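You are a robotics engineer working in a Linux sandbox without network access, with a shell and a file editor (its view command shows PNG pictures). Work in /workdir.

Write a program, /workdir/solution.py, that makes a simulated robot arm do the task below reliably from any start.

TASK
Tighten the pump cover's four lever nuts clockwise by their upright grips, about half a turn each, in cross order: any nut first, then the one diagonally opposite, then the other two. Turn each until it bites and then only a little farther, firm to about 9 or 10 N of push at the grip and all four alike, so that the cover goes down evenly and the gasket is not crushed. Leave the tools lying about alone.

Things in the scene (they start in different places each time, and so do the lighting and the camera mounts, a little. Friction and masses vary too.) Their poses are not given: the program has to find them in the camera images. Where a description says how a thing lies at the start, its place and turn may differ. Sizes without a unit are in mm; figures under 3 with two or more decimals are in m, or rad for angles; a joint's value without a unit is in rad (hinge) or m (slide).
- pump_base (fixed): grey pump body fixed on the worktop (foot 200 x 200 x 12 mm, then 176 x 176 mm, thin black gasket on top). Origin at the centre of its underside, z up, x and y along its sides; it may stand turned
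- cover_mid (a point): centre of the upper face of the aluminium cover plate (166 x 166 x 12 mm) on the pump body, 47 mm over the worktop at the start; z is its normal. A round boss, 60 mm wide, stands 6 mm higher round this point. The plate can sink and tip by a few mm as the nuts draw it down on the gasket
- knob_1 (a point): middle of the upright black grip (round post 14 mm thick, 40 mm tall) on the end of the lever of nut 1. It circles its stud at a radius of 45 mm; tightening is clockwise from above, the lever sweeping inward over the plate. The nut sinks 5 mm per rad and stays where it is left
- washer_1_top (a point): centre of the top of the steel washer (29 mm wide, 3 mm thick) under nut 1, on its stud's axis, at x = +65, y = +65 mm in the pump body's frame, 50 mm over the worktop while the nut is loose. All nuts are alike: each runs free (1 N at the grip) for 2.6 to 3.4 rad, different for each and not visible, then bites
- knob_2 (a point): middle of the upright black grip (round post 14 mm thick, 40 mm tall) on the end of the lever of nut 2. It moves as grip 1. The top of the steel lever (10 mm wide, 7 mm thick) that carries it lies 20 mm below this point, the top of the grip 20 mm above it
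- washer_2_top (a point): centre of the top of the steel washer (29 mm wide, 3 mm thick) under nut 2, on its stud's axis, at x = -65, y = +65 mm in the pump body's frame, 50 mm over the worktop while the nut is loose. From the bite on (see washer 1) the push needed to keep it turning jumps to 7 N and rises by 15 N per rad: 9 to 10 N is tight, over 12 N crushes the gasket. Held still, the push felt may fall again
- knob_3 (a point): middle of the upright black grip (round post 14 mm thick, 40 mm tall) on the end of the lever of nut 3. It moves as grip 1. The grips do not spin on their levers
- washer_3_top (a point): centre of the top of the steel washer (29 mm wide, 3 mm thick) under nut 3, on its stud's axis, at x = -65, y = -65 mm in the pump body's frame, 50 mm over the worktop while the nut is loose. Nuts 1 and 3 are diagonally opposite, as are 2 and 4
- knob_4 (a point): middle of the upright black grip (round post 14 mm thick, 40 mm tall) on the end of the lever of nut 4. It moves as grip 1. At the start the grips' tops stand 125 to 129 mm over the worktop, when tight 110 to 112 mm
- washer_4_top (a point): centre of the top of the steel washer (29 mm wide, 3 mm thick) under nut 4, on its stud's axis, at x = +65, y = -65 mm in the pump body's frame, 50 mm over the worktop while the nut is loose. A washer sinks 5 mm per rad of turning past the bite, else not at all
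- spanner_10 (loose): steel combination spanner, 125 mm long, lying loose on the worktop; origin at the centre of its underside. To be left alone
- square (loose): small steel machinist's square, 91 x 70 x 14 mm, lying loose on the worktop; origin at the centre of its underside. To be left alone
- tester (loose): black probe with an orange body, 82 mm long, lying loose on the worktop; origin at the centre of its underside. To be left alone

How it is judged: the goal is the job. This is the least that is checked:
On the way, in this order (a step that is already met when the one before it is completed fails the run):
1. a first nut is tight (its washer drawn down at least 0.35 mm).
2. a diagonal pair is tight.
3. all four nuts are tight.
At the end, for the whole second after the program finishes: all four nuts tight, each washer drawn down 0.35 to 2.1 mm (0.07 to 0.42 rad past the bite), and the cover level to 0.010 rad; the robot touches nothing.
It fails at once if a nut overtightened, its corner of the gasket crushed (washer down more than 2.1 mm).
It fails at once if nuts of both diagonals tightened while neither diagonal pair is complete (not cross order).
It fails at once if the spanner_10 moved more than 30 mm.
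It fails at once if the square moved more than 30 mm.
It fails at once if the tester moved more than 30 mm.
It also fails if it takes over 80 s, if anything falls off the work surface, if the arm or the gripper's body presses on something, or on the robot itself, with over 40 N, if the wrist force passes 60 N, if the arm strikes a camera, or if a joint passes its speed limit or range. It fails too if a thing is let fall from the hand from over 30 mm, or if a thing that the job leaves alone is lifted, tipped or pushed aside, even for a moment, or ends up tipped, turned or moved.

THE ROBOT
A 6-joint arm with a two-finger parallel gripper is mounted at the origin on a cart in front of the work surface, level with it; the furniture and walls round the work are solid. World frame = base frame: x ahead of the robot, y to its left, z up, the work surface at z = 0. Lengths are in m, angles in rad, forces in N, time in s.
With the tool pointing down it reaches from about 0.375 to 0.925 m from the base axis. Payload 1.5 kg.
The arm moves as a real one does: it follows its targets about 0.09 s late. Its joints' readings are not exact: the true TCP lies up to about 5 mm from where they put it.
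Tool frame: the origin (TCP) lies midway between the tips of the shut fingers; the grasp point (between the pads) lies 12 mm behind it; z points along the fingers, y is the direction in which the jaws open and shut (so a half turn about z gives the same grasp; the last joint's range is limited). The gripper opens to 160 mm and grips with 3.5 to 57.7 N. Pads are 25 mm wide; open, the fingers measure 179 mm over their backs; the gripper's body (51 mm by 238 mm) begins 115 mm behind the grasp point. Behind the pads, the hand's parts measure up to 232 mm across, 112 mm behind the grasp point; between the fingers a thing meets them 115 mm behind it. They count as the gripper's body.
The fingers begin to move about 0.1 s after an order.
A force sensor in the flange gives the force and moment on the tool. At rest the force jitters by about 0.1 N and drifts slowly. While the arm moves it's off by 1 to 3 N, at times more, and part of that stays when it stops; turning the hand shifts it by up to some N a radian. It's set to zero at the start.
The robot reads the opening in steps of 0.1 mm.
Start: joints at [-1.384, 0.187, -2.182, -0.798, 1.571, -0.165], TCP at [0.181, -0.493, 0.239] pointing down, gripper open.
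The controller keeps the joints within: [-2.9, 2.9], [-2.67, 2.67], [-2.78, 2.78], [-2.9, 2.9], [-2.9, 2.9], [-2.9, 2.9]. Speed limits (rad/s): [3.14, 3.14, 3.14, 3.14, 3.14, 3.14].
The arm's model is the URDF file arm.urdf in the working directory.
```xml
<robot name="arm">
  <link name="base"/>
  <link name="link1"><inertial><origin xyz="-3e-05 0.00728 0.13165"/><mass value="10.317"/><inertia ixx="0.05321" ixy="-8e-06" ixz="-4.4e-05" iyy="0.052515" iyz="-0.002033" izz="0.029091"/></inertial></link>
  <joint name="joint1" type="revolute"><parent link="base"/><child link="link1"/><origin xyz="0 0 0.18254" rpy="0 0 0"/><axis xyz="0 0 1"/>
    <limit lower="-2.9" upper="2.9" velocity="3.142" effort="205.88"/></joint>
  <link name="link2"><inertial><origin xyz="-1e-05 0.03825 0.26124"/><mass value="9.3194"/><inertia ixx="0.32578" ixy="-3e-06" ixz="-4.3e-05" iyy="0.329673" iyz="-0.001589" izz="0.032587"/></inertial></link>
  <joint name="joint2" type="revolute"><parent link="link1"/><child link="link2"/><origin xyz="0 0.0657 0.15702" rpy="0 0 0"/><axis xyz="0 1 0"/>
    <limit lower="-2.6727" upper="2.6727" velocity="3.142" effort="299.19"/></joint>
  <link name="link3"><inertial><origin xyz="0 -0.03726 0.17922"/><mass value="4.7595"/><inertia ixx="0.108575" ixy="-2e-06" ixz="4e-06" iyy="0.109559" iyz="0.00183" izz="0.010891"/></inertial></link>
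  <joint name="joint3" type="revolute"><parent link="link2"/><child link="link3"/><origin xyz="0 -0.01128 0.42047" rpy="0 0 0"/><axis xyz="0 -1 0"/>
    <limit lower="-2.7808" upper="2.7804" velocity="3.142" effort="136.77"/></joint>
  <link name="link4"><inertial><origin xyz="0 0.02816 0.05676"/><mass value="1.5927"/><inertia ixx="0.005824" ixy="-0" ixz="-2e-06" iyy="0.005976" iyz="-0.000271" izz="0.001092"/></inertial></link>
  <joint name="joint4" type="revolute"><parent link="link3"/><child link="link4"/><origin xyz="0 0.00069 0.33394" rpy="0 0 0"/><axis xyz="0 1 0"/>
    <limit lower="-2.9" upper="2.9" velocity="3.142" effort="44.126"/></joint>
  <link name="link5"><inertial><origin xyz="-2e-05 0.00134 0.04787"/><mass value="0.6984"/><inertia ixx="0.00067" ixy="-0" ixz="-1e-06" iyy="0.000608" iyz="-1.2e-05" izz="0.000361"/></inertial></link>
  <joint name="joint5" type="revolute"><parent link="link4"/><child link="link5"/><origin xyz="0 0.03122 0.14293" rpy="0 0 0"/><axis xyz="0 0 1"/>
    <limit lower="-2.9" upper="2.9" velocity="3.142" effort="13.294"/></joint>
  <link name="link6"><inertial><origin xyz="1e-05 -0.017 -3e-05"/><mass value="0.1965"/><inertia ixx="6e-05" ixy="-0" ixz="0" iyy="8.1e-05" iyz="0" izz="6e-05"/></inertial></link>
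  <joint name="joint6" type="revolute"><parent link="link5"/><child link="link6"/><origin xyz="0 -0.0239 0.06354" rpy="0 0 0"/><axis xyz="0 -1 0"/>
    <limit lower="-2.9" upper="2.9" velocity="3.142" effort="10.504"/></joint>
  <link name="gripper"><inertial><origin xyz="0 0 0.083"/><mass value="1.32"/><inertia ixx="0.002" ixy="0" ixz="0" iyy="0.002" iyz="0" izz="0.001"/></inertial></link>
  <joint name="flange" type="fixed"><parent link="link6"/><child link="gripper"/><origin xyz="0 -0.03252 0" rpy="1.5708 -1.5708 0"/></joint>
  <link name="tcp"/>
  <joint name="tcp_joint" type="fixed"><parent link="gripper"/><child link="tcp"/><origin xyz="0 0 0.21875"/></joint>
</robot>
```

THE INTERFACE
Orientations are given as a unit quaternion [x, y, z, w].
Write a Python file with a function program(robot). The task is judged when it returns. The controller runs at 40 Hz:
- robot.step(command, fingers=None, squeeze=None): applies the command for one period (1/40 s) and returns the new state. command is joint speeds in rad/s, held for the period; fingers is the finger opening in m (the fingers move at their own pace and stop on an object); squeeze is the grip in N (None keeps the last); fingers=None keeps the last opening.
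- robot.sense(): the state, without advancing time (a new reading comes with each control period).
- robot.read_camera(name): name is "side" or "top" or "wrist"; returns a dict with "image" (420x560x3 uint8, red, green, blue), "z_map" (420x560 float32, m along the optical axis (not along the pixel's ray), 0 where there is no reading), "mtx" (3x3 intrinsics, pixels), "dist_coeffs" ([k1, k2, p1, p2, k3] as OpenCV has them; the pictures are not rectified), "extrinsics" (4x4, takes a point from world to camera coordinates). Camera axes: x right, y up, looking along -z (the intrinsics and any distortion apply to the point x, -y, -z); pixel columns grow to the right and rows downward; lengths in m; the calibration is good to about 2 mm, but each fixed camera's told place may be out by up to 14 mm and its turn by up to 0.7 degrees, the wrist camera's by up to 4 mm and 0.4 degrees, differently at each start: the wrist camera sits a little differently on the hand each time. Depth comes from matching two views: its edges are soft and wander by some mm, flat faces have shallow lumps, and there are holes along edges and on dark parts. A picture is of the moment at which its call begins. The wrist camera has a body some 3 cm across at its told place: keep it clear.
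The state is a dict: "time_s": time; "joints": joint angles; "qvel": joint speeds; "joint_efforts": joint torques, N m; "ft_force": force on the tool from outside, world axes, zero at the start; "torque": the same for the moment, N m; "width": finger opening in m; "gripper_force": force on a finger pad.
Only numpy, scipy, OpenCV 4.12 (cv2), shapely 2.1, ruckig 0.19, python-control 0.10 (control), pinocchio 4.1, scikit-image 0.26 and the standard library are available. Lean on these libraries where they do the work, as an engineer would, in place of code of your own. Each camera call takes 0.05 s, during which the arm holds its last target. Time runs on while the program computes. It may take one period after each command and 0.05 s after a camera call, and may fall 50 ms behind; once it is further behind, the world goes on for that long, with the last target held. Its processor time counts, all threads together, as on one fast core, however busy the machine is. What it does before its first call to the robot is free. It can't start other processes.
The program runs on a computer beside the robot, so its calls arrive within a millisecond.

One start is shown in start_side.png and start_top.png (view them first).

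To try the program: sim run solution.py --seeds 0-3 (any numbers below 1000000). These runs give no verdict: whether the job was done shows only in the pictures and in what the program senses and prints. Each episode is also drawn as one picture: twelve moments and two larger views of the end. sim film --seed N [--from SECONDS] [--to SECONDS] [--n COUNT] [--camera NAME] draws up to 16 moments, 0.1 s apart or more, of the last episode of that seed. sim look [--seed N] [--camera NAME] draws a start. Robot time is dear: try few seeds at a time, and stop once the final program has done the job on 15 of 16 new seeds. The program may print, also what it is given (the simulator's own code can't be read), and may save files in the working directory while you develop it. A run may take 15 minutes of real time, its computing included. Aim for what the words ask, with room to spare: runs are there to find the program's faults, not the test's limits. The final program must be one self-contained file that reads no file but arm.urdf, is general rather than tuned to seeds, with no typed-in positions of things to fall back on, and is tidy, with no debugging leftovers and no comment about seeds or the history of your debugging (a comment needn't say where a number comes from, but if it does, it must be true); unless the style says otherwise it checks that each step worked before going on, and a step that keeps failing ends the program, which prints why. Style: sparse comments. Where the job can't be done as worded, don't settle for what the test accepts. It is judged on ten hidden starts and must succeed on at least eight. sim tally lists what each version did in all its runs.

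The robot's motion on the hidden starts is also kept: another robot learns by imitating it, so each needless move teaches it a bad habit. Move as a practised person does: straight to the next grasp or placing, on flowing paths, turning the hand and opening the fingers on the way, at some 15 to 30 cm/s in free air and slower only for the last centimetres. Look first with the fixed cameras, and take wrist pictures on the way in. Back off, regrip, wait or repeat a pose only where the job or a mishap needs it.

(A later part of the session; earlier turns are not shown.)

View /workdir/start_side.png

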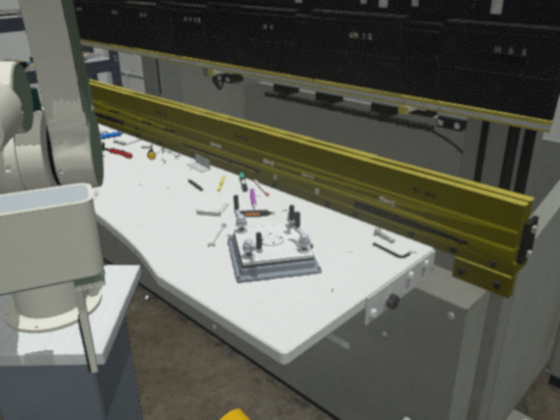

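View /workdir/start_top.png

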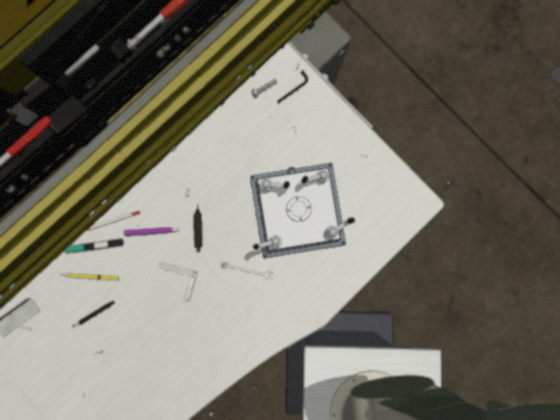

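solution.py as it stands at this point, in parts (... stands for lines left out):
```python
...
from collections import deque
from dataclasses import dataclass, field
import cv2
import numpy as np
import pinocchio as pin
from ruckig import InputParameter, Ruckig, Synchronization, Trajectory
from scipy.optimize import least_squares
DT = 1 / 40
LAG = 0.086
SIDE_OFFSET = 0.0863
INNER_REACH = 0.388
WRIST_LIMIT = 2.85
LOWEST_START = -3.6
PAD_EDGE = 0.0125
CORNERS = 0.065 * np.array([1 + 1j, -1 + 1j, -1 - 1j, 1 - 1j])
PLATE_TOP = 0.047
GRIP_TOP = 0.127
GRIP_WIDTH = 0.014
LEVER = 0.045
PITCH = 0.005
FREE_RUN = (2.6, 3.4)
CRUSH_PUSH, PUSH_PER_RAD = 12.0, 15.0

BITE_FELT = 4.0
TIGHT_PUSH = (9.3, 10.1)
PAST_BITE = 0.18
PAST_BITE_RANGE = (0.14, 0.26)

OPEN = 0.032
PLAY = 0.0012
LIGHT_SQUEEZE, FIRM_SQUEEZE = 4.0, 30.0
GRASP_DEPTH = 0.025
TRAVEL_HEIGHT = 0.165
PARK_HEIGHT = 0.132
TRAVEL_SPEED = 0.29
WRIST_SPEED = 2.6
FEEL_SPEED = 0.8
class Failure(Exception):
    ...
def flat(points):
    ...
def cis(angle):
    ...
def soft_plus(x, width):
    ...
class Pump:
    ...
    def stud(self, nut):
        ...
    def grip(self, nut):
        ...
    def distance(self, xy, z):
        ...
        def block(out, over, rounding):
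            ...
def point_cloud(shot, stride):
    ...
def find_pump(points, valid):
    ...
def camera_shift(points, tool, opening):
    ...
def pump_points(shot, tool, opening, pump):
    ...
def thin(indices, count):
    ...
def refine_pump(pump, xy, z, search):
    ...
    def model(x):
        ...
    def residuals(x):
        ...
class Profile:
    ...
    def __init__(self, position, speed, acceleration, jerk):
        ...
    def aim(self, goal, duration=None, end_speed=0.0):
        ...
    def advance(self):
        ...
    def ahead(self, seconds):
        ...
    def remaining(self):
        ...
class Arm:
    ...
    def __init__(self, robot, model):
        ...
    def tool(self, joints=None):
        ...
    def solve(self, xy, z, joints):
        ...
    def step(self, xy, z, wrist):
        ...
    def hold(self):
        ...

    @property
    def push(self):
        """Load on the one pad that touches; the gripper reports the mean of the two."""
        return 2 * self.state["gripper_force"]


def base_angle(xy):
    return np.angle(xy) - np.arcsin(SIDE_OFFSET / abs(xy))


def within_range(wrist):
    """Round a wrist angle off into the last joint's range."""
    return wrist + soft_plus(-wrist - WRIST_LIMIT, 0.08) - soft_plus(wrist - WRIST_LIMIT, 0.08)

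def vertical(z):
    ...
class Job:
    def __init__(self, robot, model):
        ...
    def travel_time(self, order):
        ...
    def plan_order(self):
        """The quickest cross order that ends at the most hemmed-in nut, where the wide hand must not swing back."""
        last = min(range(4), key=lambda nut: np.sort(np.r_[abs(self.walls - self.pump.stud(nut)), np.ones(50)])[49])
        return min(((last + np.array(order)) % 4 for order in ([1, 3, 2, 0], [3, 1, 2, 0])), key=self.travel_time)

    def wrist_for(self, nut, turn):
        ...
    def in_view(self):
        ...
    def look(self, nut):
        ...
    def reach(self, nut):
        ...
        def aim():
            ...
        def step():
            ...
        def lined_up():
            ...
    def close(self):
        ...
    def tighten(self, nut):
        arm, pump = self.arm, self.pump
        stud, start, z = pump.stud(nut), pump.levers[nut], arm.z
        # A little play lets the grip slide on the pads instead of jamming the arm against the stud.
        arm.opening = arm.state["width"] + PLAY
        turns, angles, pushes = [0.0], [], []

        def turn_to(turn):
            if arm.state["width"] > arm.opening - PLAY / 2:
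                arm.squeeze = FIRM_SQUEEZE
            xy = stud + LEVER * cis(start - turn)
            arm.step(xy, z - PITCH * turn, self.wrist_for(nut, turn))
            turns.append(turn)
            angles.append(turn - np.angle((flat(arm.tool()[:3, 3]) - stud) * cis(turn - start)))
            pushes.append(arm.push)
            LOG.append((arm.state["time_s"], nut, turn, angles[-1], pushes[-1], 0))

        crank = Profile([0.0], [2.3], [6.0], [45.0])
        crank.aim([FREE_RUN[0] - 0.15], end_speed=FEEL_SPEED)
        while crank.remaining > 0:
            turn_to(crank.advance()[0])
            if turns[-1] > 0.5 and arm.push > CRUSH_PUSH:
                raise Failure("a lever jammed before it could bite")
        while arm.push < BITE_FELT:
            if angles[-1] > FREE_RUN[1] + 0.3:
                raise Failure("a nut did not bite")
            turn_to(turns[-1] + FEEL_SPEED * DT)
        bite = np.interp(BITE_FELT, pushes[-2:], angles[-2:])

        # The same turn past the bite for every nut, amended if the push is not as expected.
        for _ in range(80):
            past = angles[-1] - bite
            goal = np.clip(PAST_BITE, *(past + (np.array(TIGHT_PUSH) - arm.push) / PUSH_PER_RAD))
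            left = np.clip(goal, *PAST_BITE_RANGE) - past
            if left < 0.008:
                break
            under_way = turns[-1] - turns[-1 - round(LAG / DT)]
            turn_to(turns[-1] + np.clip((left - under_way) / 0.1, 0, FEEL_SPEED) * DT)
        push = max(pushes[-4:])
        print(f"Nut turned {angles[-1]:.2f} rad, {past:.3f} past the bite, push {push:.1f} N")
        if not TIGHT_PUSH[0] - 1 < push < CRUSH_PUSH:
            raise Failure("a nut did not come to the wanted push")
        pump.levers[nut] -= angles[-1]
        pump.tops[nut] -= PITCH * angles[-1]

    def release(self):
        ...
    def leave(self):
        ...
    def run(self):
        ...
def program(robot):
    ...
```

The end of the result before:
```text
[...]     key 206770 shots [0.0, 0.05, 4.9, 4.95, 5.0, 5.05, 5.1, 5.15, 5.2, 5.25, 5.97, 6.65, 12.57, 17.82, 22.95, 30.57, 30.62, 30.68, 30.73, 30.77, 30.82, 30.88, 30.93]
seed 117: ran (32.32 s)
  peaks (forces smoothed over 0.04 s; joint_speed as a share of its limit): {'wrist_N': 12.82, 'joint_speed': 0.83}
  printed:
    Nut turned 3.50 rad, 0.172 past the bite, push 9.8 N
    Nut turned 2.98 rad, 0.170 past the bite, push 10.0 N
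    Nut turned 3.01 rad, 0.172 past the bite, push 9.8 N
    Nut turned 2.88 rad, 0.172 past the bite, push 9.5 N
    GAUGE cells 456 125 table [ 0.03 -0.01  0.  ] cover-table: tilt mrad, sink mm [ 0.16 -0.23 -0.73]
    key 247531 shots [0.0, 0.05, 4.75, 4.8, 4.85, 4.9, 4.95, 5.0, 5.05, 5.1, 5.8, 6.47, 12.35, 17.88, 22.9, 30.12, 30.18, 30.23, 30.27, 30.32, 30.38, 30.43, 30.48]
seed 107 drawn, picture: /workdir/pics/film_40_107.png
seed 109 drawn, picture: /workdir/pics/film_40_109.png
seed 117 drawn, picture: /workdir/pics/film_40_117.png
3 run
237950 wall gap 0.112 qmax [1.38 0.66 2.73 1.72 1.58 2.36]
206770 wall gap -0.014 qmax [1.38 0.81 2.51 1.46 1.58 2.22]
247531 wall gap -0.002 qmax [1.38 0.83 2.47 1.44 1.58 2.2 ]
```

```bash
cd /workdir; python - <<'E'
s=open('solution.py').read()
s=s.replace('''            LOG.append((arm.state["time_s"], nut, turn, angles[-1], pushes[-1], 0))\n''','')
s=s.replace('''TIGHT_PUSH = (9.3, 10.1)
PAST_BITE = 0.18
PAST_BITE_RANGE = (0.14, 0.26)
''','''TIGHT_PUSH = (9.4, 10.2)
CREDIBLE_PUSH = (8.3, 12.5)
# Turns of the hand; the nut turns about 0.025 rad less because the arm gives.
PAST_BITE = 0.19
PAST_BITE_RANGE = (0.175, 0.24)
''').replace("if not TIGHT_PUSH[0] - 1 < push < CRUSH_PUSH:","if not CREDIBLE_PUSH[0] < push < CREDIBLE_PUSH[1]:")
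s=s.replace('''        last = min(range(4), key=lambda nut: np.sort(np.r_[abs(self.walls - self.pump.stud(nut)), np.ones(50)])[49])
''','''        room = [np.sort(abs(self.walls - self.pump.stud(nut)))[:100].sum() for nut in range(4)]
        last = np.argmin(room)
''')
s=s.replace('''def base_angle(xy):
''','''def base_angle(xy):
    """The first joint's angle with the tool over xy."""
''')
open('solution.py','w').write(s)
E
cat solution.py; sim film --seed 109 --from 22 --to 28 --n 12 --camera side
```

```text
"""Tighten the pump cover's four lever nuts in cross order.

The top camera finds the pump and wrist pictures refine it on the way in. Each grip is
cranked round its stud between the pads, the hand turning with the lever, until the
pushing pad feels the bite and then the wanted push.
"""
from collections import deque
from dataclasses import dataclass, field

import cv2
import numpy as np
import pinocchio as pin
from ruckig import InputParameter, Ruckig, Synchronization, Trajectory
from scipy.optimize import least_squares

DT = 1 / 40
LAG = 0.086
SIDE_OFFSET = 0.0863
INNER_REACH = 0.388
WRIST_LIMIT = 2.85
LOWEST_START = -3.6
PAD_EDGE = 0.0125

CORNERS = 0.065 * np.array([1 + 1j, -1 + 1j, -1 - 1j, 1 - 1j])
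PLATE_TOP = 0.047
GRIP_TOP = 0.127
GRIP_WIDTH = 0.014
LEVER = 0.045
PITCH = 0.005
FREE_RUN = (2.6, 3.4)
CRUSH_PUSH, PUSH_PER_RAD = 12.0, 15.0

BITE_FELT = 4.0
TIGHT_PUSH = (9.4, 10.2)
CREDIBLE_PUSH = (8.3, 12.5)
# Turns of the hand; the nut turns about 0.025 rad less because the arm gives.
PAST_BITE = 0.19
PAST_BITE_RANGE = (0.175, 0.24)

OPEN = 0.032
PLAY = 0.0012
LIGHT_SQUEEZE, FIRM_SQUEEZE = 4.0, 30.0
GRASP_DEPTH = 0.025
TRAVEL_HEIGHT = 0.165
PARK_HEIGHT = 0.132
TRAVEL_SPEED = 0.29
WRIST_SPEED = 2.6
FEEL_SPEED = 0.8


class Failure(Exception):
    pass


def flat(points):
    """Places on the worktop are complex numbers x + iy throughout."""
    return points[..., 0] + 1j * points[..., 1]


def cis(angle):
    return np.exp(1j * angle)


def soft_plus(x, width):
    return width * np.logaddexp(0, x / width)


@dataclass
class Pump:
    centre: complex
    yaw: float
    levers: np.ndarray
    tops: np.ndarray = field(default_factory=lambda: np.full(4, GRIP_TOP))
    plate: float = PLATE_TOP

    def stud(self, nut):
        return self.centre + CORNERS[nut] * cis(self.yaw)

    def grip(self, nut):
        return self.stud(nut) + LEVER * cis(self.levers[nut])

    def distance(self, xy, z):
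        """Signed distance of points from the cover plate, nuts, levers and grips."""
        local = (xy - self.centre) * cis(-self.yaw)
        nut = np.where(local.imag > 0, np.where(local.real > 0, 0, 1), np.where(local.real > 0, 3, 2))
        p = (local - CORNERS[nut]) * cis(self.yaw - self.levers)[nut]
        up = z - self.tops[nut]

        def block(out, over, rounding):
            out, over = out + rounding, over + rounding
            return (np.hypot(np.maximum(out, 0), np.maximum(over, 0))
                    + np.minimum(np.maximum(out, over), 0) - rounding)

        plate = z - self.plate - 0.003 * (1 - np.tanh((abs(local) - 0.030) / 0.003))
        hub = np.minimum(block(abs(p) - 0.0105, up + 0.034, 0.008), block(abs(p) - 0.0135, up + 0.045, 0.004))
        lever = block(np.maximum(abs(p.imag) - 0.005, abs(p.real - LEVER / 2) - LEVER / 2),
                      abs(up + 0.0435) - 0.0035, 0.001)
        grip = block(abs(p - LEVER) - GRIP_WIDTH / 2, abs(up + 0.020) - 0.020, 0.003)
        return np.minimum(np.minimum(plate, hub), np.minimum(lever, grip))


def point_cloud(shot, stride):
    depth = shot["z_map"][::stride, ::stride]
    (fx, _, cx), (_, fy, cy), _ = shot["mtx"]
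    k1, k2, _, _, k3 = np.ravel(shot["dist_coeffs"])
    x = (stride * np.arange(depth.shape[1]) - cx) / fx
    y = (stride * np.arange(depth.shape[0])[:, None] - cy) / fy
    radii = np.linspace(0, 1.3, 40)
    gain = 1 + k1 * radii**2 + k2 * radii**4 + k3 * radii**6
    scale = depth / np.interp(x * x + y * y, (radii * gain)**2, gain)
    pose = np.linalg.inv(shot["extrinsics"])
    return np.stack([x * scale, -y * scale, -depth], -1) @ pose[:3, :3].T + pose[:3, 3], depth > 0


def find_pump(points, valid):
    """The pump in the top camera's points, or None."""
    xy = flat(points)
    valid = valid & (abs(xy) > 0.25) & (abs(xy) < 1.0)
    table = points[valid & (abs(points[..., 2]) < 0.035)][::20]
    design = np.c_[table[:, :2], np.ones(len(table))]
    keep = np.ones(len(table), bool)
    for tolerance in (0.012, 0.006, 0.004):
        plane = np.linalg.lstsq(design[keep], table[keep, 2], rcond=None)[0]
        keep = abs(design @ plane - table[:, 2]) < tolerance
    height = points[..., 2] - points[..., :2] @ plane[:2] - plane[2]

    mask = (valid & (height > 0.03) & (height < 0.14)).astype(np.uint8)
    mask = cv2.morphologyEx(mask, cv2.MORPH_CLOSE, np.ones((3, 3)))
    mask = cv2.morphologyEx(mask, cv2.MORPH_OPEN, cv2.getStructuringElement(cv2.MORPH_ELLIPSE, (19, 19)))
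    count, labels = cv2.connectedComponents(mask)
    boxes = [cv2.minAreaRect(points[(labels == i) & valid][:, :2].astype(np.float32)) for i in range(1, count)]
    boxes = [box for box in boxes if 0.15 < min(box[1]) and max(box[1]) < 0.21]
    if not boxes:
        return None
    middle, _, degrees = min(boxes, key=lambda box: abs(box[1][0] - box[1][1]))
    pump = Pump(complex(*middle), np.radians(degrees), np.zeros(4))

    raised = xy[valid & (height > 0.066) & (height < 0.14) & (abs(xy - pump.centre) < 0.17)]
    for _ in range(4):
        hubs = [raised[abs(raised - pump.stud(nut)) < 0.018] for nut in range(4)]
        if min(map(len, hubs)) < 10:
            return None
        hubs = np.array([hub.mean() for hub in hubs])
        pump.centre = hubs.mean()
        pump.yaw = np.angle(np.vdot(CORNERS, hubs))
    for nut in range(4):
        spokes = raised - pump.stud(nut)
        spokes = spokes[(abs(spokes) > 0.024) & (abs(spokes) < 0.056)]
        if len(spokes) < 5:
            return None
        pump.levers[nut] = np.angle(spokes.mean())
    return pump


def camera_shift(points, tool, opening):
    """The wrist camera's mounting error in world axes, from where the fingers appear."""
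    local = (points - tool[:3, 3]) @ tool[:3, :3]
    local = local[(local[:, 2] > -0.05) & (local[:, 2] < -0.01) & (abs(local[:, 0] - PAD_EDGE) < 0.012)
                  & (abs(local[:, 1]) < opening / 2 + 0.02)]
    faces = []
    for finger in (local[local[:, 1] < 0], local[local[:, 1] > 0]):
        if len(finger) < 20:
            return np.zeros(3)
        face = finger[finger[:, 0] > np.percentile(finger[:, 0], 85) - 0.0015]
        faces.append([np.median(face[:, 0]), np.percentile(face[:, 1], [5, 95]).mean()])
    x, y = np.mean(faces, 0)
    return tool[:3, :3] @ [x - PAD_EDGE, y, 0]


def pump_points(shot, tool, opening, pump):
    points, valid = point_cloud(shot, 2)
    points = points[valid]
    points -= camera_shift(points, tool, opening)
    xy, z = flat(points), points[:, 2]
    near = (abs(xy - pump.centre) < 0.17) & (z > 0.035) & (z < 0.138)
    return xy[near], z[near]


def thin(indices, count):
    return indices[np.linspace(0, len(indices) - 1, min(count, len(indices))).astype(int)]


def refine_pump(pump, xy, z, search):
    """Fit the pump's shape to wrist camera points, first searching +-search for its place.

    Returns the pump and which of its grips were seen.
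    """
    high = thin(np.flatnonzero(z > 0.068), 700)
    if len(high) < 100:
        return pump, np.zeros(4, bool)
    steps = np.arange(-search, search + 1e-6, 0.004)
    shifts = (steps[:, None] + 1j * steps).ravel()
    few = thin(high, 120)
    misfit = np.minimum(abs(pump.distance(xy[few] - shifts[:, None], z[few])), 0.008).mean(1)
    centre = pump.centre + shifts[misfit.argmin()]
    used = np.r_[high, thin(np.flatnonzero((z < 0.068) & (abs(xy - centre) < 0.05)), 300)]

    start = np.r_[centre.real, centre.imag, pump.yaw, pump.levers, pump.tops, pump.plate]
    spread = np.r_[0.004, 0.004, 0.02, np.full(4, 0.1), np.full(5, 0.003)]

    def model(x):
        x = start + x * spread
        return Pump(complex(x[0], x[1]), x[2], x[3:7], x[7:11], x[11])

    def residuals(x):
        miss = model(x).distance(xy[used], z[used]) / 0.0015
        return np.r_[np.sign(miss) * np.sqrt(np.log1p(miss**2)), x]

    fitted = model(least_squares(residuals, np.zeros(len(start)), max_nfev=15, ftol=1e-3).x)
    close = abs(fitted.distance(xy, z)) < 0.002
    if close[high].mean() < 0.5:
        return pump, np.zeros(4, bool)
    on_grips = close & (abs(xy - fitted.grip(np.arange(4))[:, None]) < 0.010) & (z > fitted.tops[:, None] - 0.035)
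    seen = on_grips.sum(1) >= 15
    fitted.levers = np.where(seen, fitted.levers, pump.levers)
    fitted.tops = np.where(seen, fitted.tops, pump.tops)
    return fitted, seen


class Profile:
    """Jerk-limited motion whose goal may be changed on the way."""

    def __init__(self, position, speed, acceleration, jerk):
        count = len(position)
        self.planner, self.input, self.path = Ruckig(count), InputParameter(count), Trajectory(count)
        self.input.synchronization = Synchronization.Phase
        self.input.max_velocity, self.input.max_acceleration, self.input.max_jerk = speed, acceleration, jerk
        self.state = list(position), [0.0] * count, [0.0] * count
        self.aim(position)

    def aim(self, goal, duration=None, end_speed=0.0):
        self.input.current_position, self.input.current_velocity, self.input.current_acceleration = self.state
        self.input.target_position = list(goal)
        self.input.target_velocity = [end_speed] * len(goal)
        self.input.minimum_duration = duration
        self.planner.calculate(self.input, self.path)
        self.time = 0.0

    def advance(self):
        self.time += DT
        self.state = self.path.at_time(self.time)
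        return self.state[0]

    def ahead(self, seconds):
        return self.path.at_time(self.time + seconds)[0]

    @property
    def remaining(self):
        return self.path.duration - self.time


class Arm:
    """Drives the downward-pointing tool by its place, its height and the last joint's angle."""

    def __init__(self, robot, model):
        self.robot, self.model, self.data = robot, model, model.createData()
        self.frame = model.getFrameId("tcp")
        self.state = robot.sense()
        self.sent = np.array(self.state["joints"])
        place = self.tool()[:3, 3]
        self.xy, self.z, self.wrist = flat(place), place[2], self.sent[5]
        self.wanted = self.solve(self.xy, self.z, self.sent)
        self.trim = self.sent - self.wanted
        self.history = deque(maxlen=12)
        self.opening, self.squeeze = self.state["width"], None

    def tool(self, joints=None):
        joints = np.asarray(self.state["joints"]) if joints is None else joints
        pin.framesForwardKinematics(self.model, self.data, joints)
        return self.data.oMf[self.frame].homogeneous

    def solve(self, xy, z, joints):
        joints = joints.copy()
        # Close to the base the tool leans a little, to keep the elbow off its stop.
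        lean = -3.0 * soft_plus(INNER_REACH - abs(xy), 0.003) * xy / abs(xy)
        axis = [lean.real, lean.imag, -1]
        for _ in range(20):
            tool = self.tool(joints)
            error = np.r_[[xy.real, xy.imag, z] - tool[:3, 3], np.cross(tool[:3, 2], axis)[:2]]
            if abs(error).max() < 1e-6:
                return joints
            jacobian = pin.computeFrameJacobian(self.model, self.data, joints, self.frame, pin.LOCAL_WORLD_ALIGNED)
            joints[:5] += np.linalg.solve(jacobian[:5, :5], error)
        raise Failure("a grip is out of reach")

    def step(self, xy, z, wrist):
        self.history.append(np.r_[self.robot.sense()["time_s"], self.wanted])
        self.wanted = self.solve(xy, z, np.r_[self.wanted[:5], wrist])
        speeds = np.clip((self.wanted + self.trim - self.sent) / DT, -2.9, 2.9)
        self.state = self.robot.step(speeds, self.opening, self.squeeze)
        self.sent += speeds * DT
        self.xy, self.z, self.wrist = xy, z, wrist
        self.history.append(np.r_[self.state["time_s"] - 1e-6, self.wanted])
        # Take out sag and friction, but not the give under load.
        if self.push < BITE_FELT:
            times, *joints = np.transpose(self.history)
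            due = np.array([np.interp(self.state["time_s"] - LAG, times, joint) for joint in joints])
            self.trim[:5] += 0.05 * (due - self.state["joints"])[:5]

    def hold(self):
        self.step(self.xy, self.z, self.wrist)

    @property
    def push(self):
        """Load on the one pad that touches; the gripper reports the mean of the two."""
        return 2 * self.state["gripper_force"]


def base_angle(xy):
    """The first joint's angle with the tool over xy."""
    return np.angle(xy) - np.arcsin(SIDE_OFFSET / abs(xy))


def within_range(wrist):
    """Round a wrist angle off into the last joint's range."""
    return wrist + soft_plus(-wrist - WRIST_LIMIT, 0.08) - soft_plus(wrist - WRIST_LIMIT, 0.08)


def vertical(z):
    return Profile([z], [0.22], [0.9], [7.0])


class Job:
    def __init__(self, robot, model):
        self.robot = robot
        self.arm = Arm(robot, model)
        self.located = False
        shot = robot.read_camera("wrist")
        self.projection = shot["mtx"] @ np.diag([1, -1, -1]) @ (shot["extrinsics"] @ self.arm.tool())[:3]
        for _ in range(3):
            points, valid = point_cloud(robot.read_camera("top"), 1)
            self.pump = find_pump(points, valid)
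            if self.pump:
                break
        else:
            raise Failure("the top camera does not show the pump")
        self.walls = flat(points[valid & (points[..., 2] > 0.2) & (points[..., 2] < 0.5)])
        # Of the two ways round to hold a grip, take the one that leaves the wrist most room to follow it.
        square = base_angle(self.pump.stud(np.arange(4))) - self.pump.levers
        self.half_turns = np.ceil((LOWEST_START - square) / np.pi)

    def travel_time(self, order):
        xy, wrist, total = self.arm.xy, self.arm.wrist, 0.0
        for nut in order:
            grip = self.pump.grip(nut)
            total += max(abs(grip - xy) / TRAVEL_SPEED, abs(self.wrist_for(nut, 0) - wrist) / WRIST_SPEED)
            xy, wrist = 2 * self.pump.stud(nut) - grip, self.wrist_for(nut, np.pi)
        return total

    def plan_order(self):
        """The quickest cross order that ends at the most hemmed-in nut, where the wide hand must not swing back."""
        room = [np.sort(abs(self.walls - self.pump.stud(nut)))[:100].sum() for nut in range(4)]
        last = np.argmin(room)
        return min(((last + np.array(order)) % 4 for order in ([1, 3, 2, 0], [3, 1, 2, 0])), key=self.travel_time)

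    def wrist_for(self, nut, turn):
        """The wrist angle that keeps the pads square to the grip's path, as far as its range allows."""
        lever = self.pump.levers[nut] - turn
        grip = self.pump.stud(nut) + LEVER * cis(lever)
        return within_range(base_angle(grip) - lever + self.half_turns[nut] * np.pi)

    def in_view(self):
        """Whether some nut and its grip show in the wrist picture, clear of the fingers."""
        pump, nuts = self.pump, np.arange(4)
        xy = np.r_[pump.stud(nuts), pump.grip(nuts)]
        points = np.array([xy.real, xy.imag, np.r_[pump.tops - 0.04, pump.tops], np.ones(8)])
        u, v, w = self.projection @ np.linalg.inv(self.arm.tool()) @ points
        columns, rows, fingertips = u / w, v / w, self.projection[1, 3] / self.projection[2, 3]
        shown = (abs(columns - 280) < 240) & (rows > 40) & (rows < fingertips - 20)
        return (shown[:4] & shown[4:]).any()

    def look(self, nut):
        """Refine the pump from a wrist picture; tell whether the nut's grip was seen."""
        arm = self.arm
        arm.state = self.robot.sense()
        xy, z = pump_points(self.robot.read_camera("wrist"), arm.tool(), arm.state["width"], self.pump)
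        self.pump, seen = refine_pump(self.pump, xy, z, 0.004 if self.located else 0.036)
        self.located |= seen.any()
        return seen[nut]

    def reach(self, nut):
        """Rise, swing over to the grip and come down astride it; False if something is in the way."""
        arm = self.arm
        swing = Profile([abs(arm.xy), np.angle(arm.xy), arm.wrist],
                        [0.2, TRAVEL_SPEED / max(abs(arm.xy), abs(self.pump.grip(nut))), WRIST_SPEED],
                        [0.7, 1.3, 8.0], [5.0, 9.0, 50.0])
        height = vertical(arm.z)

        def aim():
            grip = self.pump.grip(nut)
            swing.aim([abs(grip), np.angle(grip), self.wrist_for(nut, 0)])

        def step():
            radius, bearing, wrist = swing.advance()
            arm.step(radius * cis(bearing), height.advance()[0], wrist)

        def lined_up():
            radius, bearing, _ = swing.ahead(0.3)
            return swing.remaining < 0.5 and abs(radius * cis(bearing) - self.pump.grip(nut)) < 0.001

        arm.opening = OPEN
        height.aim([TRAVEL_HEIGHT])
        while height.ahead(0.1)[0] < GRIP_TOP + 0.010:
            step()
        aim()
        if arm.z > TRAVEL_HEIGHT:
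            height.aim([TRAVEL_HEIGHT], swing.remaining)

        seen, pictures, next_picture = False, 0, 0.0
        while not (seen and lined_up()):
            step()
            near = swing.remaining < 0.3
            early = not self.located and swing.remaining < 0.9 and self.in_view()
            if (near or early) and not seen and arm.state["time_s"] >= next_picture:
                if pictures == 8:
                    raise Failure("the wrist camera does not show the grip")
                seen = self.look(nut) and near
                pictures, next_picture = pictures + 1, arm.state["time_s"] + 0.25
                aim()

        bottom = self.pump.tops[nut] - GRASP_DEPTH
        height.aim([bottom])
        lift = [arm.state["ft_force"][2]]
        while height.remaining > 0:
            step()
            lift.append(arm.state["ft_force"][2])
            if lift[-1] - np.median(lift) > 10:
                return False
            if arm.z < bottom + 0.007:
                arm.opening, arm.squeeze = GRIP_WIDTH - 0.005, LIGHT_SQUEEZE
        return True

    def close(self):
        """Wait for the pads to meet the grip; False if they don't."""
        arm = self.arm
        for _ in range(30):
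            before = arm.state["width"]
            arm.hold()
            width = arm.state["width"]
            if width < GRIP_WIDTH + 0.002 and before - width < 0.0003:
                return width > GRIP_WIDTH - 0.0025
        return False

    def tighten(self, nut):
        arm, pump = self.arm, self.pump
        stud, start, z = pump.stud(nut), pump.levers[nut], arm.z
        # A little play lets the grip slide on the pads instead of jamming the arm against the stud.
        arm.opening = arm.state["width"] + PLAY
        turns, angles, pushes = [0.0], [], []

        def turn_to(turn):
            if arm.state["width"] > arm.opening - PLAY / 2:
                arm.squeeze = FIRM_SQUEEZE
            xy = stud + LEVER * cis(start - turn)
            arm.step(xy, z - PITCH * turn, self.wrist_for(nut, turn))
            turns.append(turn)
            angles.append(turn - np.angle((flat(arm.tool()[:3, 3]) - stud) * cis(turn - start)))
            pushes.append(arm.push)

        crank = Profile([0.0], [2.3], [6.0], [45.0])
        crank.aim([FREE_RUN[0] - 0.15], end_speed=FEEL_SPEED)
        while crank.remaining > 0:
            turn_to(crank.advance()[0])
            if turns[-1] > 0.5 and arm.push > CRUSH_PUSH:
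                raise Failure("a lever jammed before it could bite")
        while arm.push < BITE_FELT:
            if angles[-1] > FREE_RUN[1] + 0.3:
                raise Failure("a nut did not bite")
            turn_to(turns[-1] + FEEL_SPEED * DT)
        bite = np.interp(BITE_FELT, pushes[-2:], angles[-2:])

        # The same turn past the bite for every nut, amended if the push is not as expected.
        for _ in range(80):
            past = angles[-1] - bite
            goal = np.clip(PAST_BITE, *(past + (np.array(TIGHT_PUSH) - arm.push) / PUSH_PER_RAD))
            left = np.clip(goal, *PAST_BITE_RANGE) - past
            if left < 0.008:
                break
            under_way = turns[-1] - turns[-1 - round(LAG / DT)]
            turn_to(turns[-1] + np.clip((left - under_way) / 0.1, 0, FEEL_SPEED) * DT)
        push = max(pushes[-4:])
        print(f"Nut turned {angles[-1]:.2f} rad, {past:.3f} past the bite, push {push:.1f} N")
        if not CREDIBLE_PUSH[0] < push < CREDIBLE_PUSH[1]:
            raise Failure("a nut did not come to the wanted push")
        pump.levers[nut] -= angles[-1]
        pump.tops[nut] -= PITCH * angles[-1]

    def release(self):
        """Open the fingers while easing off the push, so that the arm does not spring after the grip."""
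        arm = self.arm
        arm.opening = OPEN
        for xy in np.linspace(arm.xy, flat(arm.tool()[:3, 3]), 6)[1:]:
            arm.step(xy, arm.z, arm.wrist)
        for _ in range(20):
            if arm.state["width"] > GRIP_WIDTH + 2 * PLAY:
                return
            arm.hold()
        raise Failure("the fingers did not open")

    def leave(self):
        arm = self.arm
        arm.opening = OPEN
        height = vertical(arm.z)
        height.aim([max(arm.z, PARK_HEIGHT)])
        while height.remaining > -LAG:
            arm.step(arm.xy, height.advance()[0], arm.wrist)

    def run(self):
        try:
            for nut in self.plan_order():
                if not any(self.reach(nut) and self.close() for _ in range(3)):
                    raise Failure("could not take hold of a grip")
                self.tighten(nut)
                self.release()
        finally:
            self.leave()


def program(robot):
    cv2.setNumThreads(1)
    try:
        Job(robot, pin.buildModelFromUrdf("arm.urdf")).run()
    except Failure as failure:
        print("Stopped:", failure)
picture: /workdir/pics/part_0_109.png
```

View /workdir/pics/part_0_109.png

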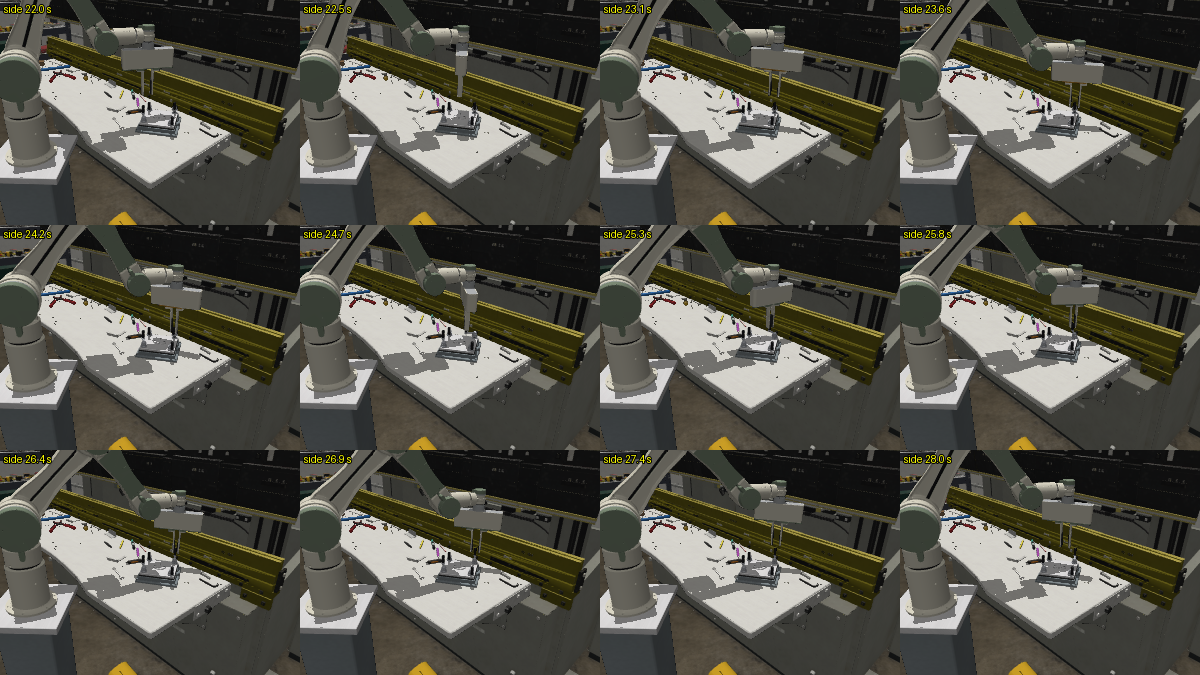

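```bash
cd /workdir; sed -i 's/self.state\["time_s"\] - 1e-6, /self.state["time_s"], /' solution.py; sim run solution.py --seeds 2000-2007 | grep -v drawn
```

```text
seed 2000: ran (25.25 s)
  peaks (forces smoothed over 0.04 s; joint_speed as a share of its limit): {'wrist_N': 12.33, 'joint_speed': 0.83}
  printed:
    Nut turned 3.04 rad, 0.169 past the bite, push 10.5 N
    Nut turned 3.40 rad, 0.183 past the bite, push 10.0 N
    Nut turned 2.93 rad, 0.183 past the bite, push 9.3 N
    Nut turned 3.25 rad, 0.184 past the bite, push 9.4 N
seed 2001: ran (24.4 s)
  peaks (forces smoothed over 0.04 s; joint_speed as a share of its limit): {'wrist_N': 13.54, 'joint_speed': 0.83}
  printed:
    Nut turned 3.38 rad, 0.170 past the bite, push 10.8 N
    Nut turned 2.90 rad, 0.167 past the bite, push 10.6 N
    Nut turned 2.96 rad, 0.170 past the bite, push 10.5 N
    Nut turned 3.30 rad, 0.168 past the bite, push 10.6 N
seed 2002: ran (26.12 s, 0.12 s of it while the program computed)
  peaks (forces smoothed over 0.04 s; joint_speed as a share of its limit): {'wrist_N': 11.79, 'joint_speed': 0.83}
  printed:
    Nut turned 2.98 rad, 0.183 past the bite, push 9.3 N
    Nut turned 3.49 rad, 0.183 past the bite, push 9.7 N
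    Nut turned 2.83 rad, 0.183 past the bite, push 9.3 N
    Nut turned 3.47 rad, 0.195 past the bite, push 9.3 N
seed 2003: ran (23.92 s)
  peaks (forces smoothed over 0.04 s; joint_speed as a share of its limit): {'wrist_N': 12.63, 'joint_speed': 0.83}
  printed:
    Nut turned 2.87 rad, 0.169 past the bite, push 10.6 N
    Nut turned 2.95 rad, 0.168 past the bite, push 10.3 N
    Nut turned 3.12 rad, 0.177 past the bite, push 10.1 N
    Nut turned 2.86 rad, 0.183 past the bite, push 10.0 N
seed 2004: ran (26.12 s)
  peaks (forces smoothed over 0.04 s; joint_speed as a share of its limit): {'wrist_N': 12.46, 'joint_speed': 0.83}
  printed:
    Nut turned 3.33 rad, 0.180 past the bite, push 10.1 N
    Nut turned 3.08 rad, 0.168 past the bite, push 10.4 N
    Nut turned 3.56 rad, 0.184 past the bite, push 10.1 N
    Nut turned 3.09 rad, 0.183 past the bite, push 9.6 N
seed 2005: ran (25.62 s)
  peaks (forces smoothed over 0.04 s; joint_speed as a share of its limit): {'wrist_N': 13.39, 'joint_speed': 0.83}
  printed:
    Nut turned 3.17 rad, 0.169 past the bite, push 10.8 N
    Nut turned 3.04 rad, 0.169 past the bite, push 10.9 N
    Nut turned 3.32 rad, 0.171 past the bite, push 10.2 N
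    Nut turned 3.32 rad, 0.171 past the bite, push 10.2 N
seed 2006: ran (24.77 s)
  peaks (forces smoothed over 0.04 s; joint_speed as a share of its limit): {'wrist_N': 12.74, 'joint_speed': 0.83}
  printed:
    Nut turned 2.99 rad, 0.183 past the bite, push 10.0 N
    Nut turned 3.16 rad, 0.183 past the bite, push 10.0 N
    Nut turned 2.89 rad, 0.182 past the bite, push 10.0 N
    Nut turned 3.10 rad, 0.183 past the bite, push 9.8 N
seed 2007: ran (24.2 s)
  peaks (forces smoothed over 0.04 s; joint_speed as a share of its limit): {'wrist_N': 13.36, 'joint_speed': 0.83}
  printed:
    Nut turned 3.10 rad, 0.168 past the bite, push 10.7 N
    Nut turned 2.99 rad, 0.169 past the bite, push 10.4 N
    Nut turned 2.90 rad, 0.170 past the bite, push 10.2 N
    Nut turned 3.33 rad, 0.184 past the bite, push 9.9 N
8 run
```

```bash
cd /workdir; sim run solution.py --seeds 2008-2015 | tee dev/out | grep -v drawn; sim tally solution.py; cp $(grep -oP '/workdir/pics/\S+2012.png' dev/out) dev/a.png
python - <<'E'
import cv2,glob,numpy as np
ims=[cv2.resize(cv2.imread(f)[675:,:600],(400,300)) for f in sorted(glob.glob('/workdir/pics/film_*_20??.png'),key=lambda f:f[-8:])]
cv2.imwrite('/workdir/dev/b.png',np.vstack([np.hstack(ims[i:i+4]) for i in range(0,16,4)]))
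E
```

View /workdir/dev/a.png

View /workdir/dev/b.png

```text
seed 2008: ran (25.22 s, 0.05 s of it while the program computed)
  peaks (forces smoothed over 0.04 s; joint_speed as a share of its limit): {'wrist_N': 12.34, 'joint_speed': 0.83}
  printed:
    Nut turned 2.97 rad, 0.168 past the bite, push 10.4 N
    Nut turned 3.58 rad, 0.183 past the bite, push 10.0 N
    Nut turned 3.27 rad, 0.184 past the bite, push 9.5 N
    Nut turned 3.25 rad, 0.183 past the bite, push 9.8 N
seed 2009: ran (25.46 s, 0.06 s of it while the program computed)
  peaks (forces smoothed over 0.04 s; joint_speed as a share of its limit): {'wrist_N': 12.2, 'joint_speed': 0.83}
  printed:
    Nut turned 3.08 rad, 0.182 past the bite, push 10.1 N
    Nut turned 3.19 rad, 0.183 past the bite, push 9.8 N
    Nut turned 3.23 rad, 0.182 past the bite, push 9.8 N
    Nut turned 3.34 rad, 0.182 past the bite, push 9.4 N
seed 2010: ran (25.53 s, 0.08 s of it while the program computed)
  peaks (forces smoothed over 0.04 s; joint_speed as a share of its limit): {'wrist_N': 12.94, 'joint_speed': 0.83}
  printed:
    Nut turned 3.00 rad, 0.181 past the bite, push 10.1 N
    Nut turned 3.07 rad, 0.182 past the bite, push 10.0 N
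    Nut turned 2.95 rad, 0.183 past the bite, push 9.6 N
    Nut turned 3.40 rad, 0.184 past the bite, push 9.7 N
seed 2011: ran (26.6 s)
  peaks (forces smoothed over 0.04 s; joint_speed as a share of its limit): {'wrist_N': 12.24, 'joint_speed': 0.83}
  printed:
    Nut turned 3.54 rad, 0.182 past the bite, push 9.8 N
    Nut turned 3.53 rad, 0.183 past the bite, push 9.9 N
    Nut turned 3.17 rad, 0.183 past the bite, push 9.6 N
    Nut turned 3.31 rad, 0.183 past the bite, push 9.5 N
seed 2012: ran (25.07 s, 0.17 s of it while the program computed)
  peaks (forces smoothed over 0.04 s; joint_speed as a share of its limit): {'wrist_N': 12.26, 'joint_speed': 0.83}
  printed:
    Nut turned 3.09 rad, 0.183 past the bite, push 9.9 N
    Nut turned 3.21 rad, 0.183 past the bite, push 10.0 N
    Nut turned 3.21 rad, 0.183 past the bite, push 9.7 N
    Nut turned 3.08 rad, 0.183 past the bite, push 9.5 N
seed 2013: ran (26.6 s, 0.35 s of it while the program computed)
  peaks (forces smoothed over 0.04 s; joint_speed as a share of its limit): {'wrist_N': 13.83, 'joint_speed': 0.83}
  printed:
    Nut turned 3.34 rad, 0.170 past the bite, push 11.3 N
    Nut turned 3.33 rad, 0.169 past the bite, push 10.6 N
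    Nut turned 3.28 rad, 0.171 past the bite, push 10.7 N
    Nut turned 3.56 rad, 0.170 past the bite, push 10.8 N
seed 2014: ran (25.82 s)
  peaks (forces smoothed over 0.04 s; joint_speed as a share of its limit): {'wrist_N': 12.55, 'joint_speed': 0.83}
  printed:
    Nut turned 3.34 rad, 0.169 past the bite, push 10.3 N
    Nut turned 3.19 rad, 0.167 past the bite, push 10.2 N
    Nut turned 3.51 rad, 0.183 past the bite, push 9.5 N
    Nut turned 2.88 rad, 0.182 past the bite, push 9.5 N
seed 2015: ran (25.25 s, 0.12 s of it while the program computed)
  peaks (forces smoothed over 0.04 s; joint_speed as a share of its limit): {'wrist_N': 12.93, 'joint_speed': 0.83}
  printed:
    Nut turned 2.97 rad, 0.168 past the bite, push 10.4 N
    Nut turned 3.42 rad, 0.171 past the bite, push 10.8 N
    Nut turned 3.17 rad, 0.168 past the bite, push 10.2 N
    Nut turned 3.15 rad, 0.169 past the bite, push 10.5 N
8 run
version 1, dev/cap.py: 4 runs, on seeds 0-3; peak wrist force 0 N, highest fall 0 mm, largest shift of a thing to be left alone 0 mm
version 2, dev/cap2.py: 3 runs, on seeds 0-2; peak wrist force 2 N, highest fall 0 mm, largest shift of a thing to be left alone 0 mm
version 3, dev/logged.py: 2 runs, on seeds 0-1; peak wrist force 13 N, highest fall 0 mm, largest shift of a thing to be left alone 0 mm
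version 4, dev/logged.py: 4 runs, on seeds 0-3; peak wrist force 13 N, highest fall 0 mm, largest shift of a thing to be left alone 0 mm
version 5, dev/cap.py: 20 runs, on seeds 100-119; peak wrist force 0 N, highest fall 0 mm, largest shift of a thing to be left alone 0 mm
version 6, dev/logged.py: 4 runs, on seeds 2,106,108,116; peak wrist force 13 N, highest fall 0 mm, largest shift of a thing to be left alone 0 mm
version 7, dev/gauged.py: 3 runs, on seeds 107,109,117; peak wrist force 13 N, highest fall 0 mm, largest shift of a thing to be left alone 0 mm
version 8, solution.py as it stands: 16 runs, on seeds 2000-2015; peak wrist force 14 N, highest fall 0 mm, largest shift of a thing to be left alone 0 mm
```

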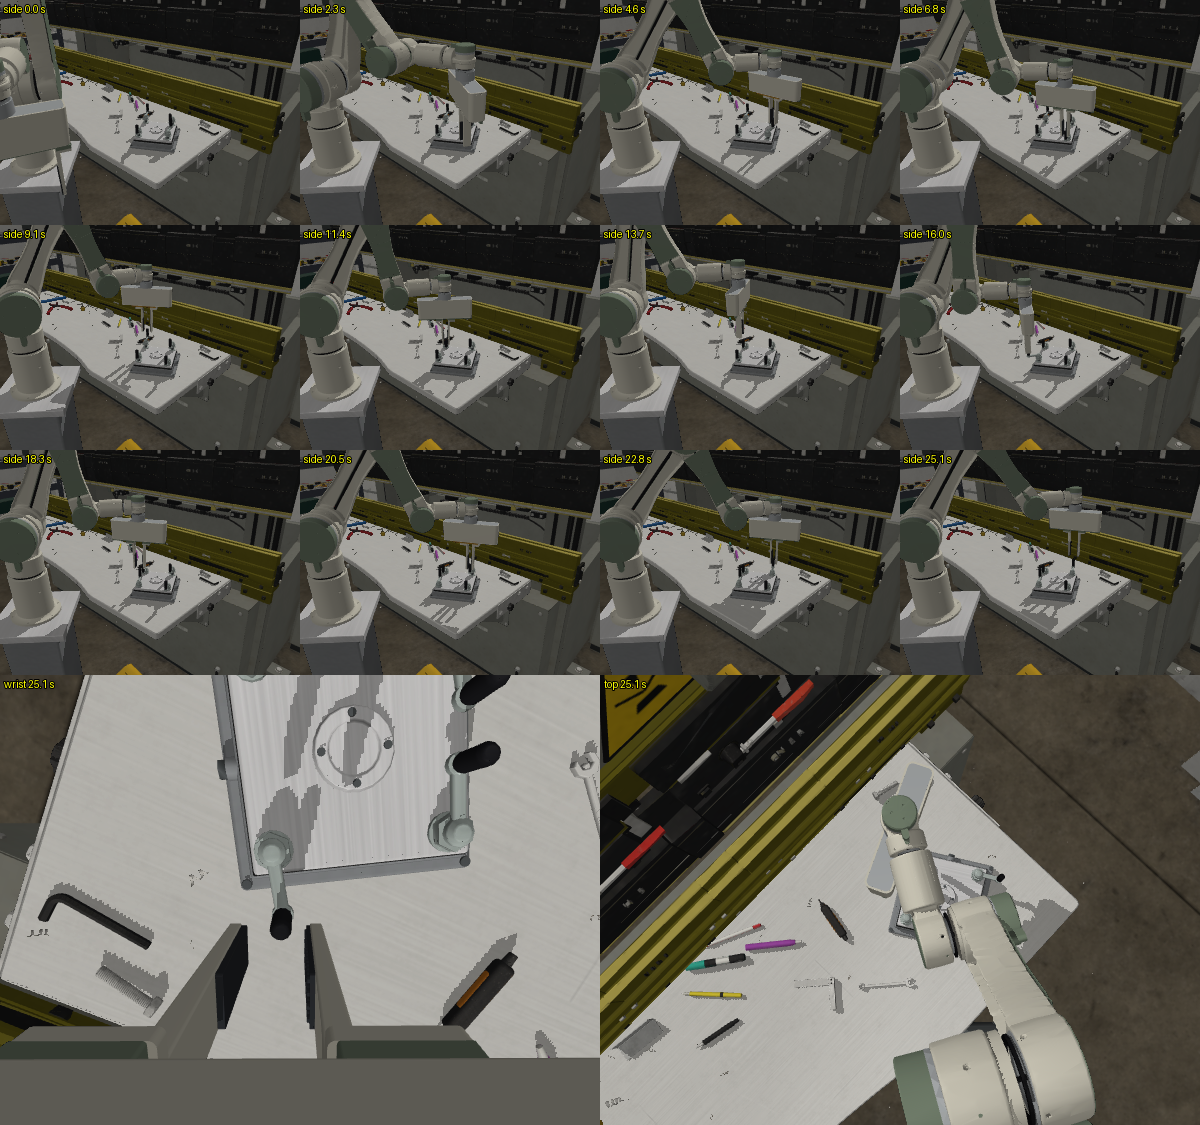

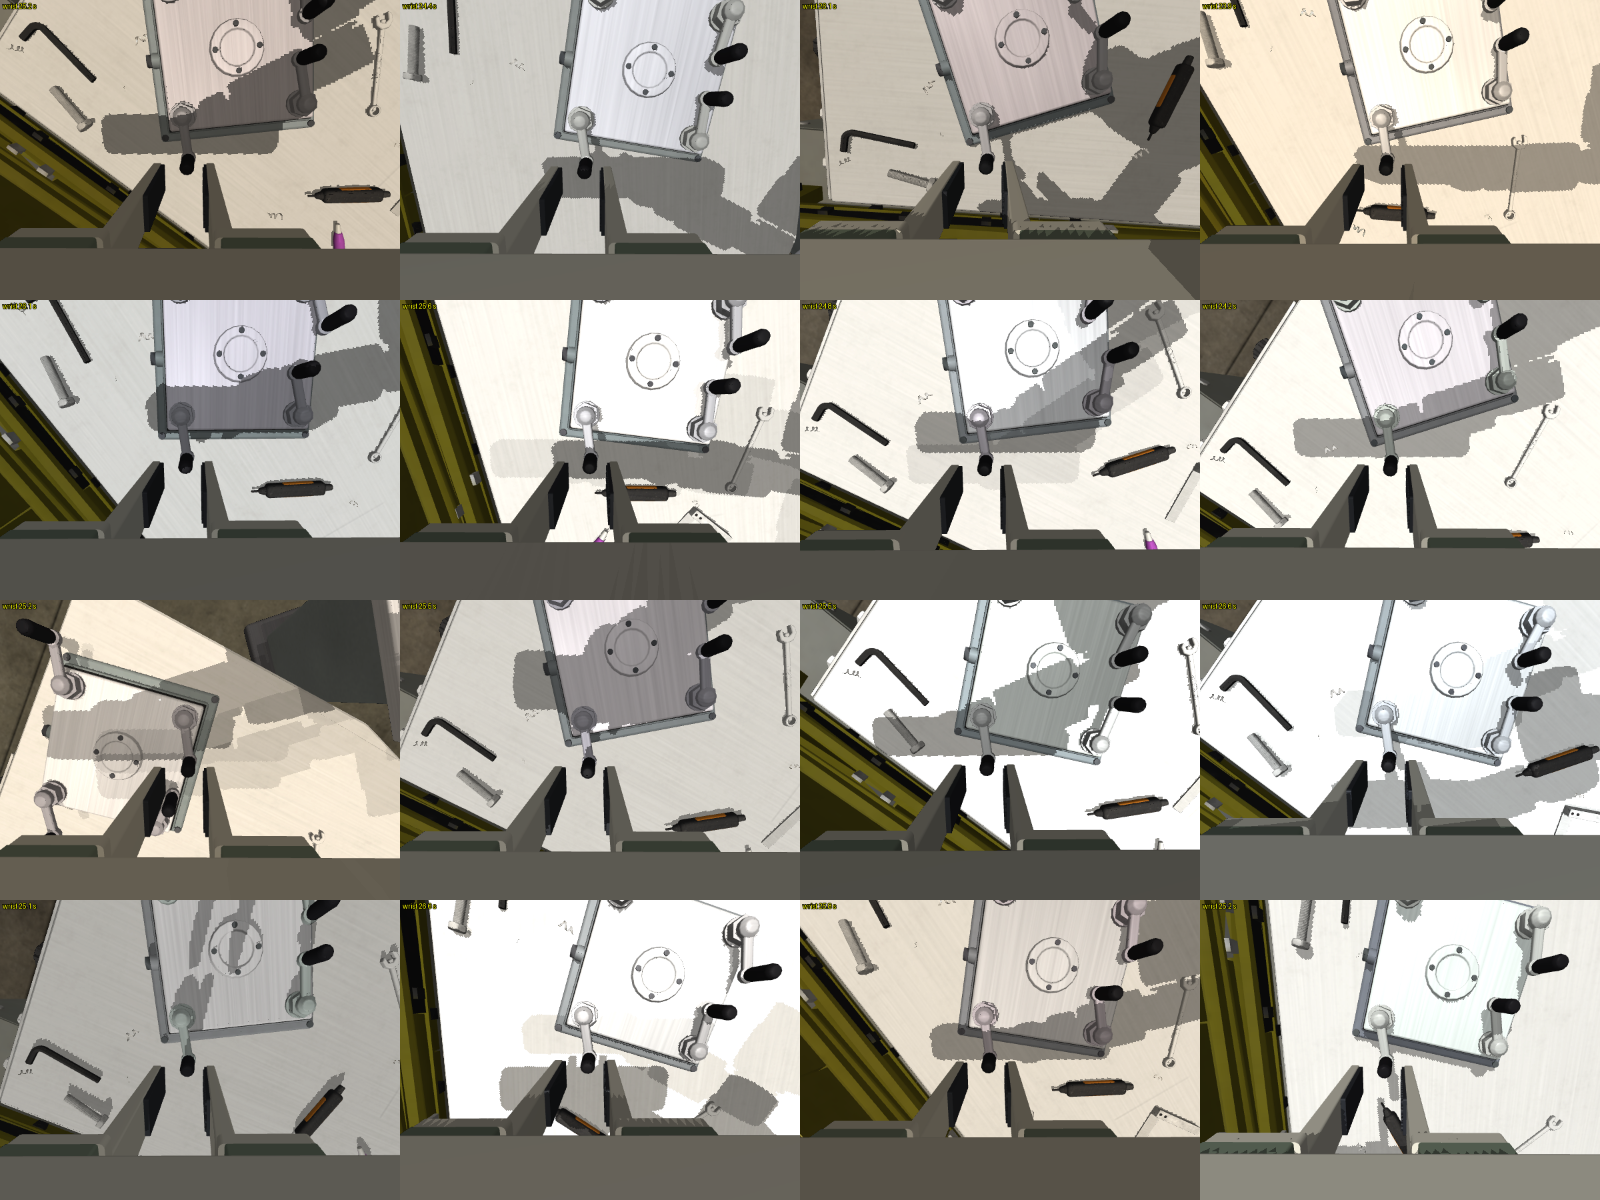

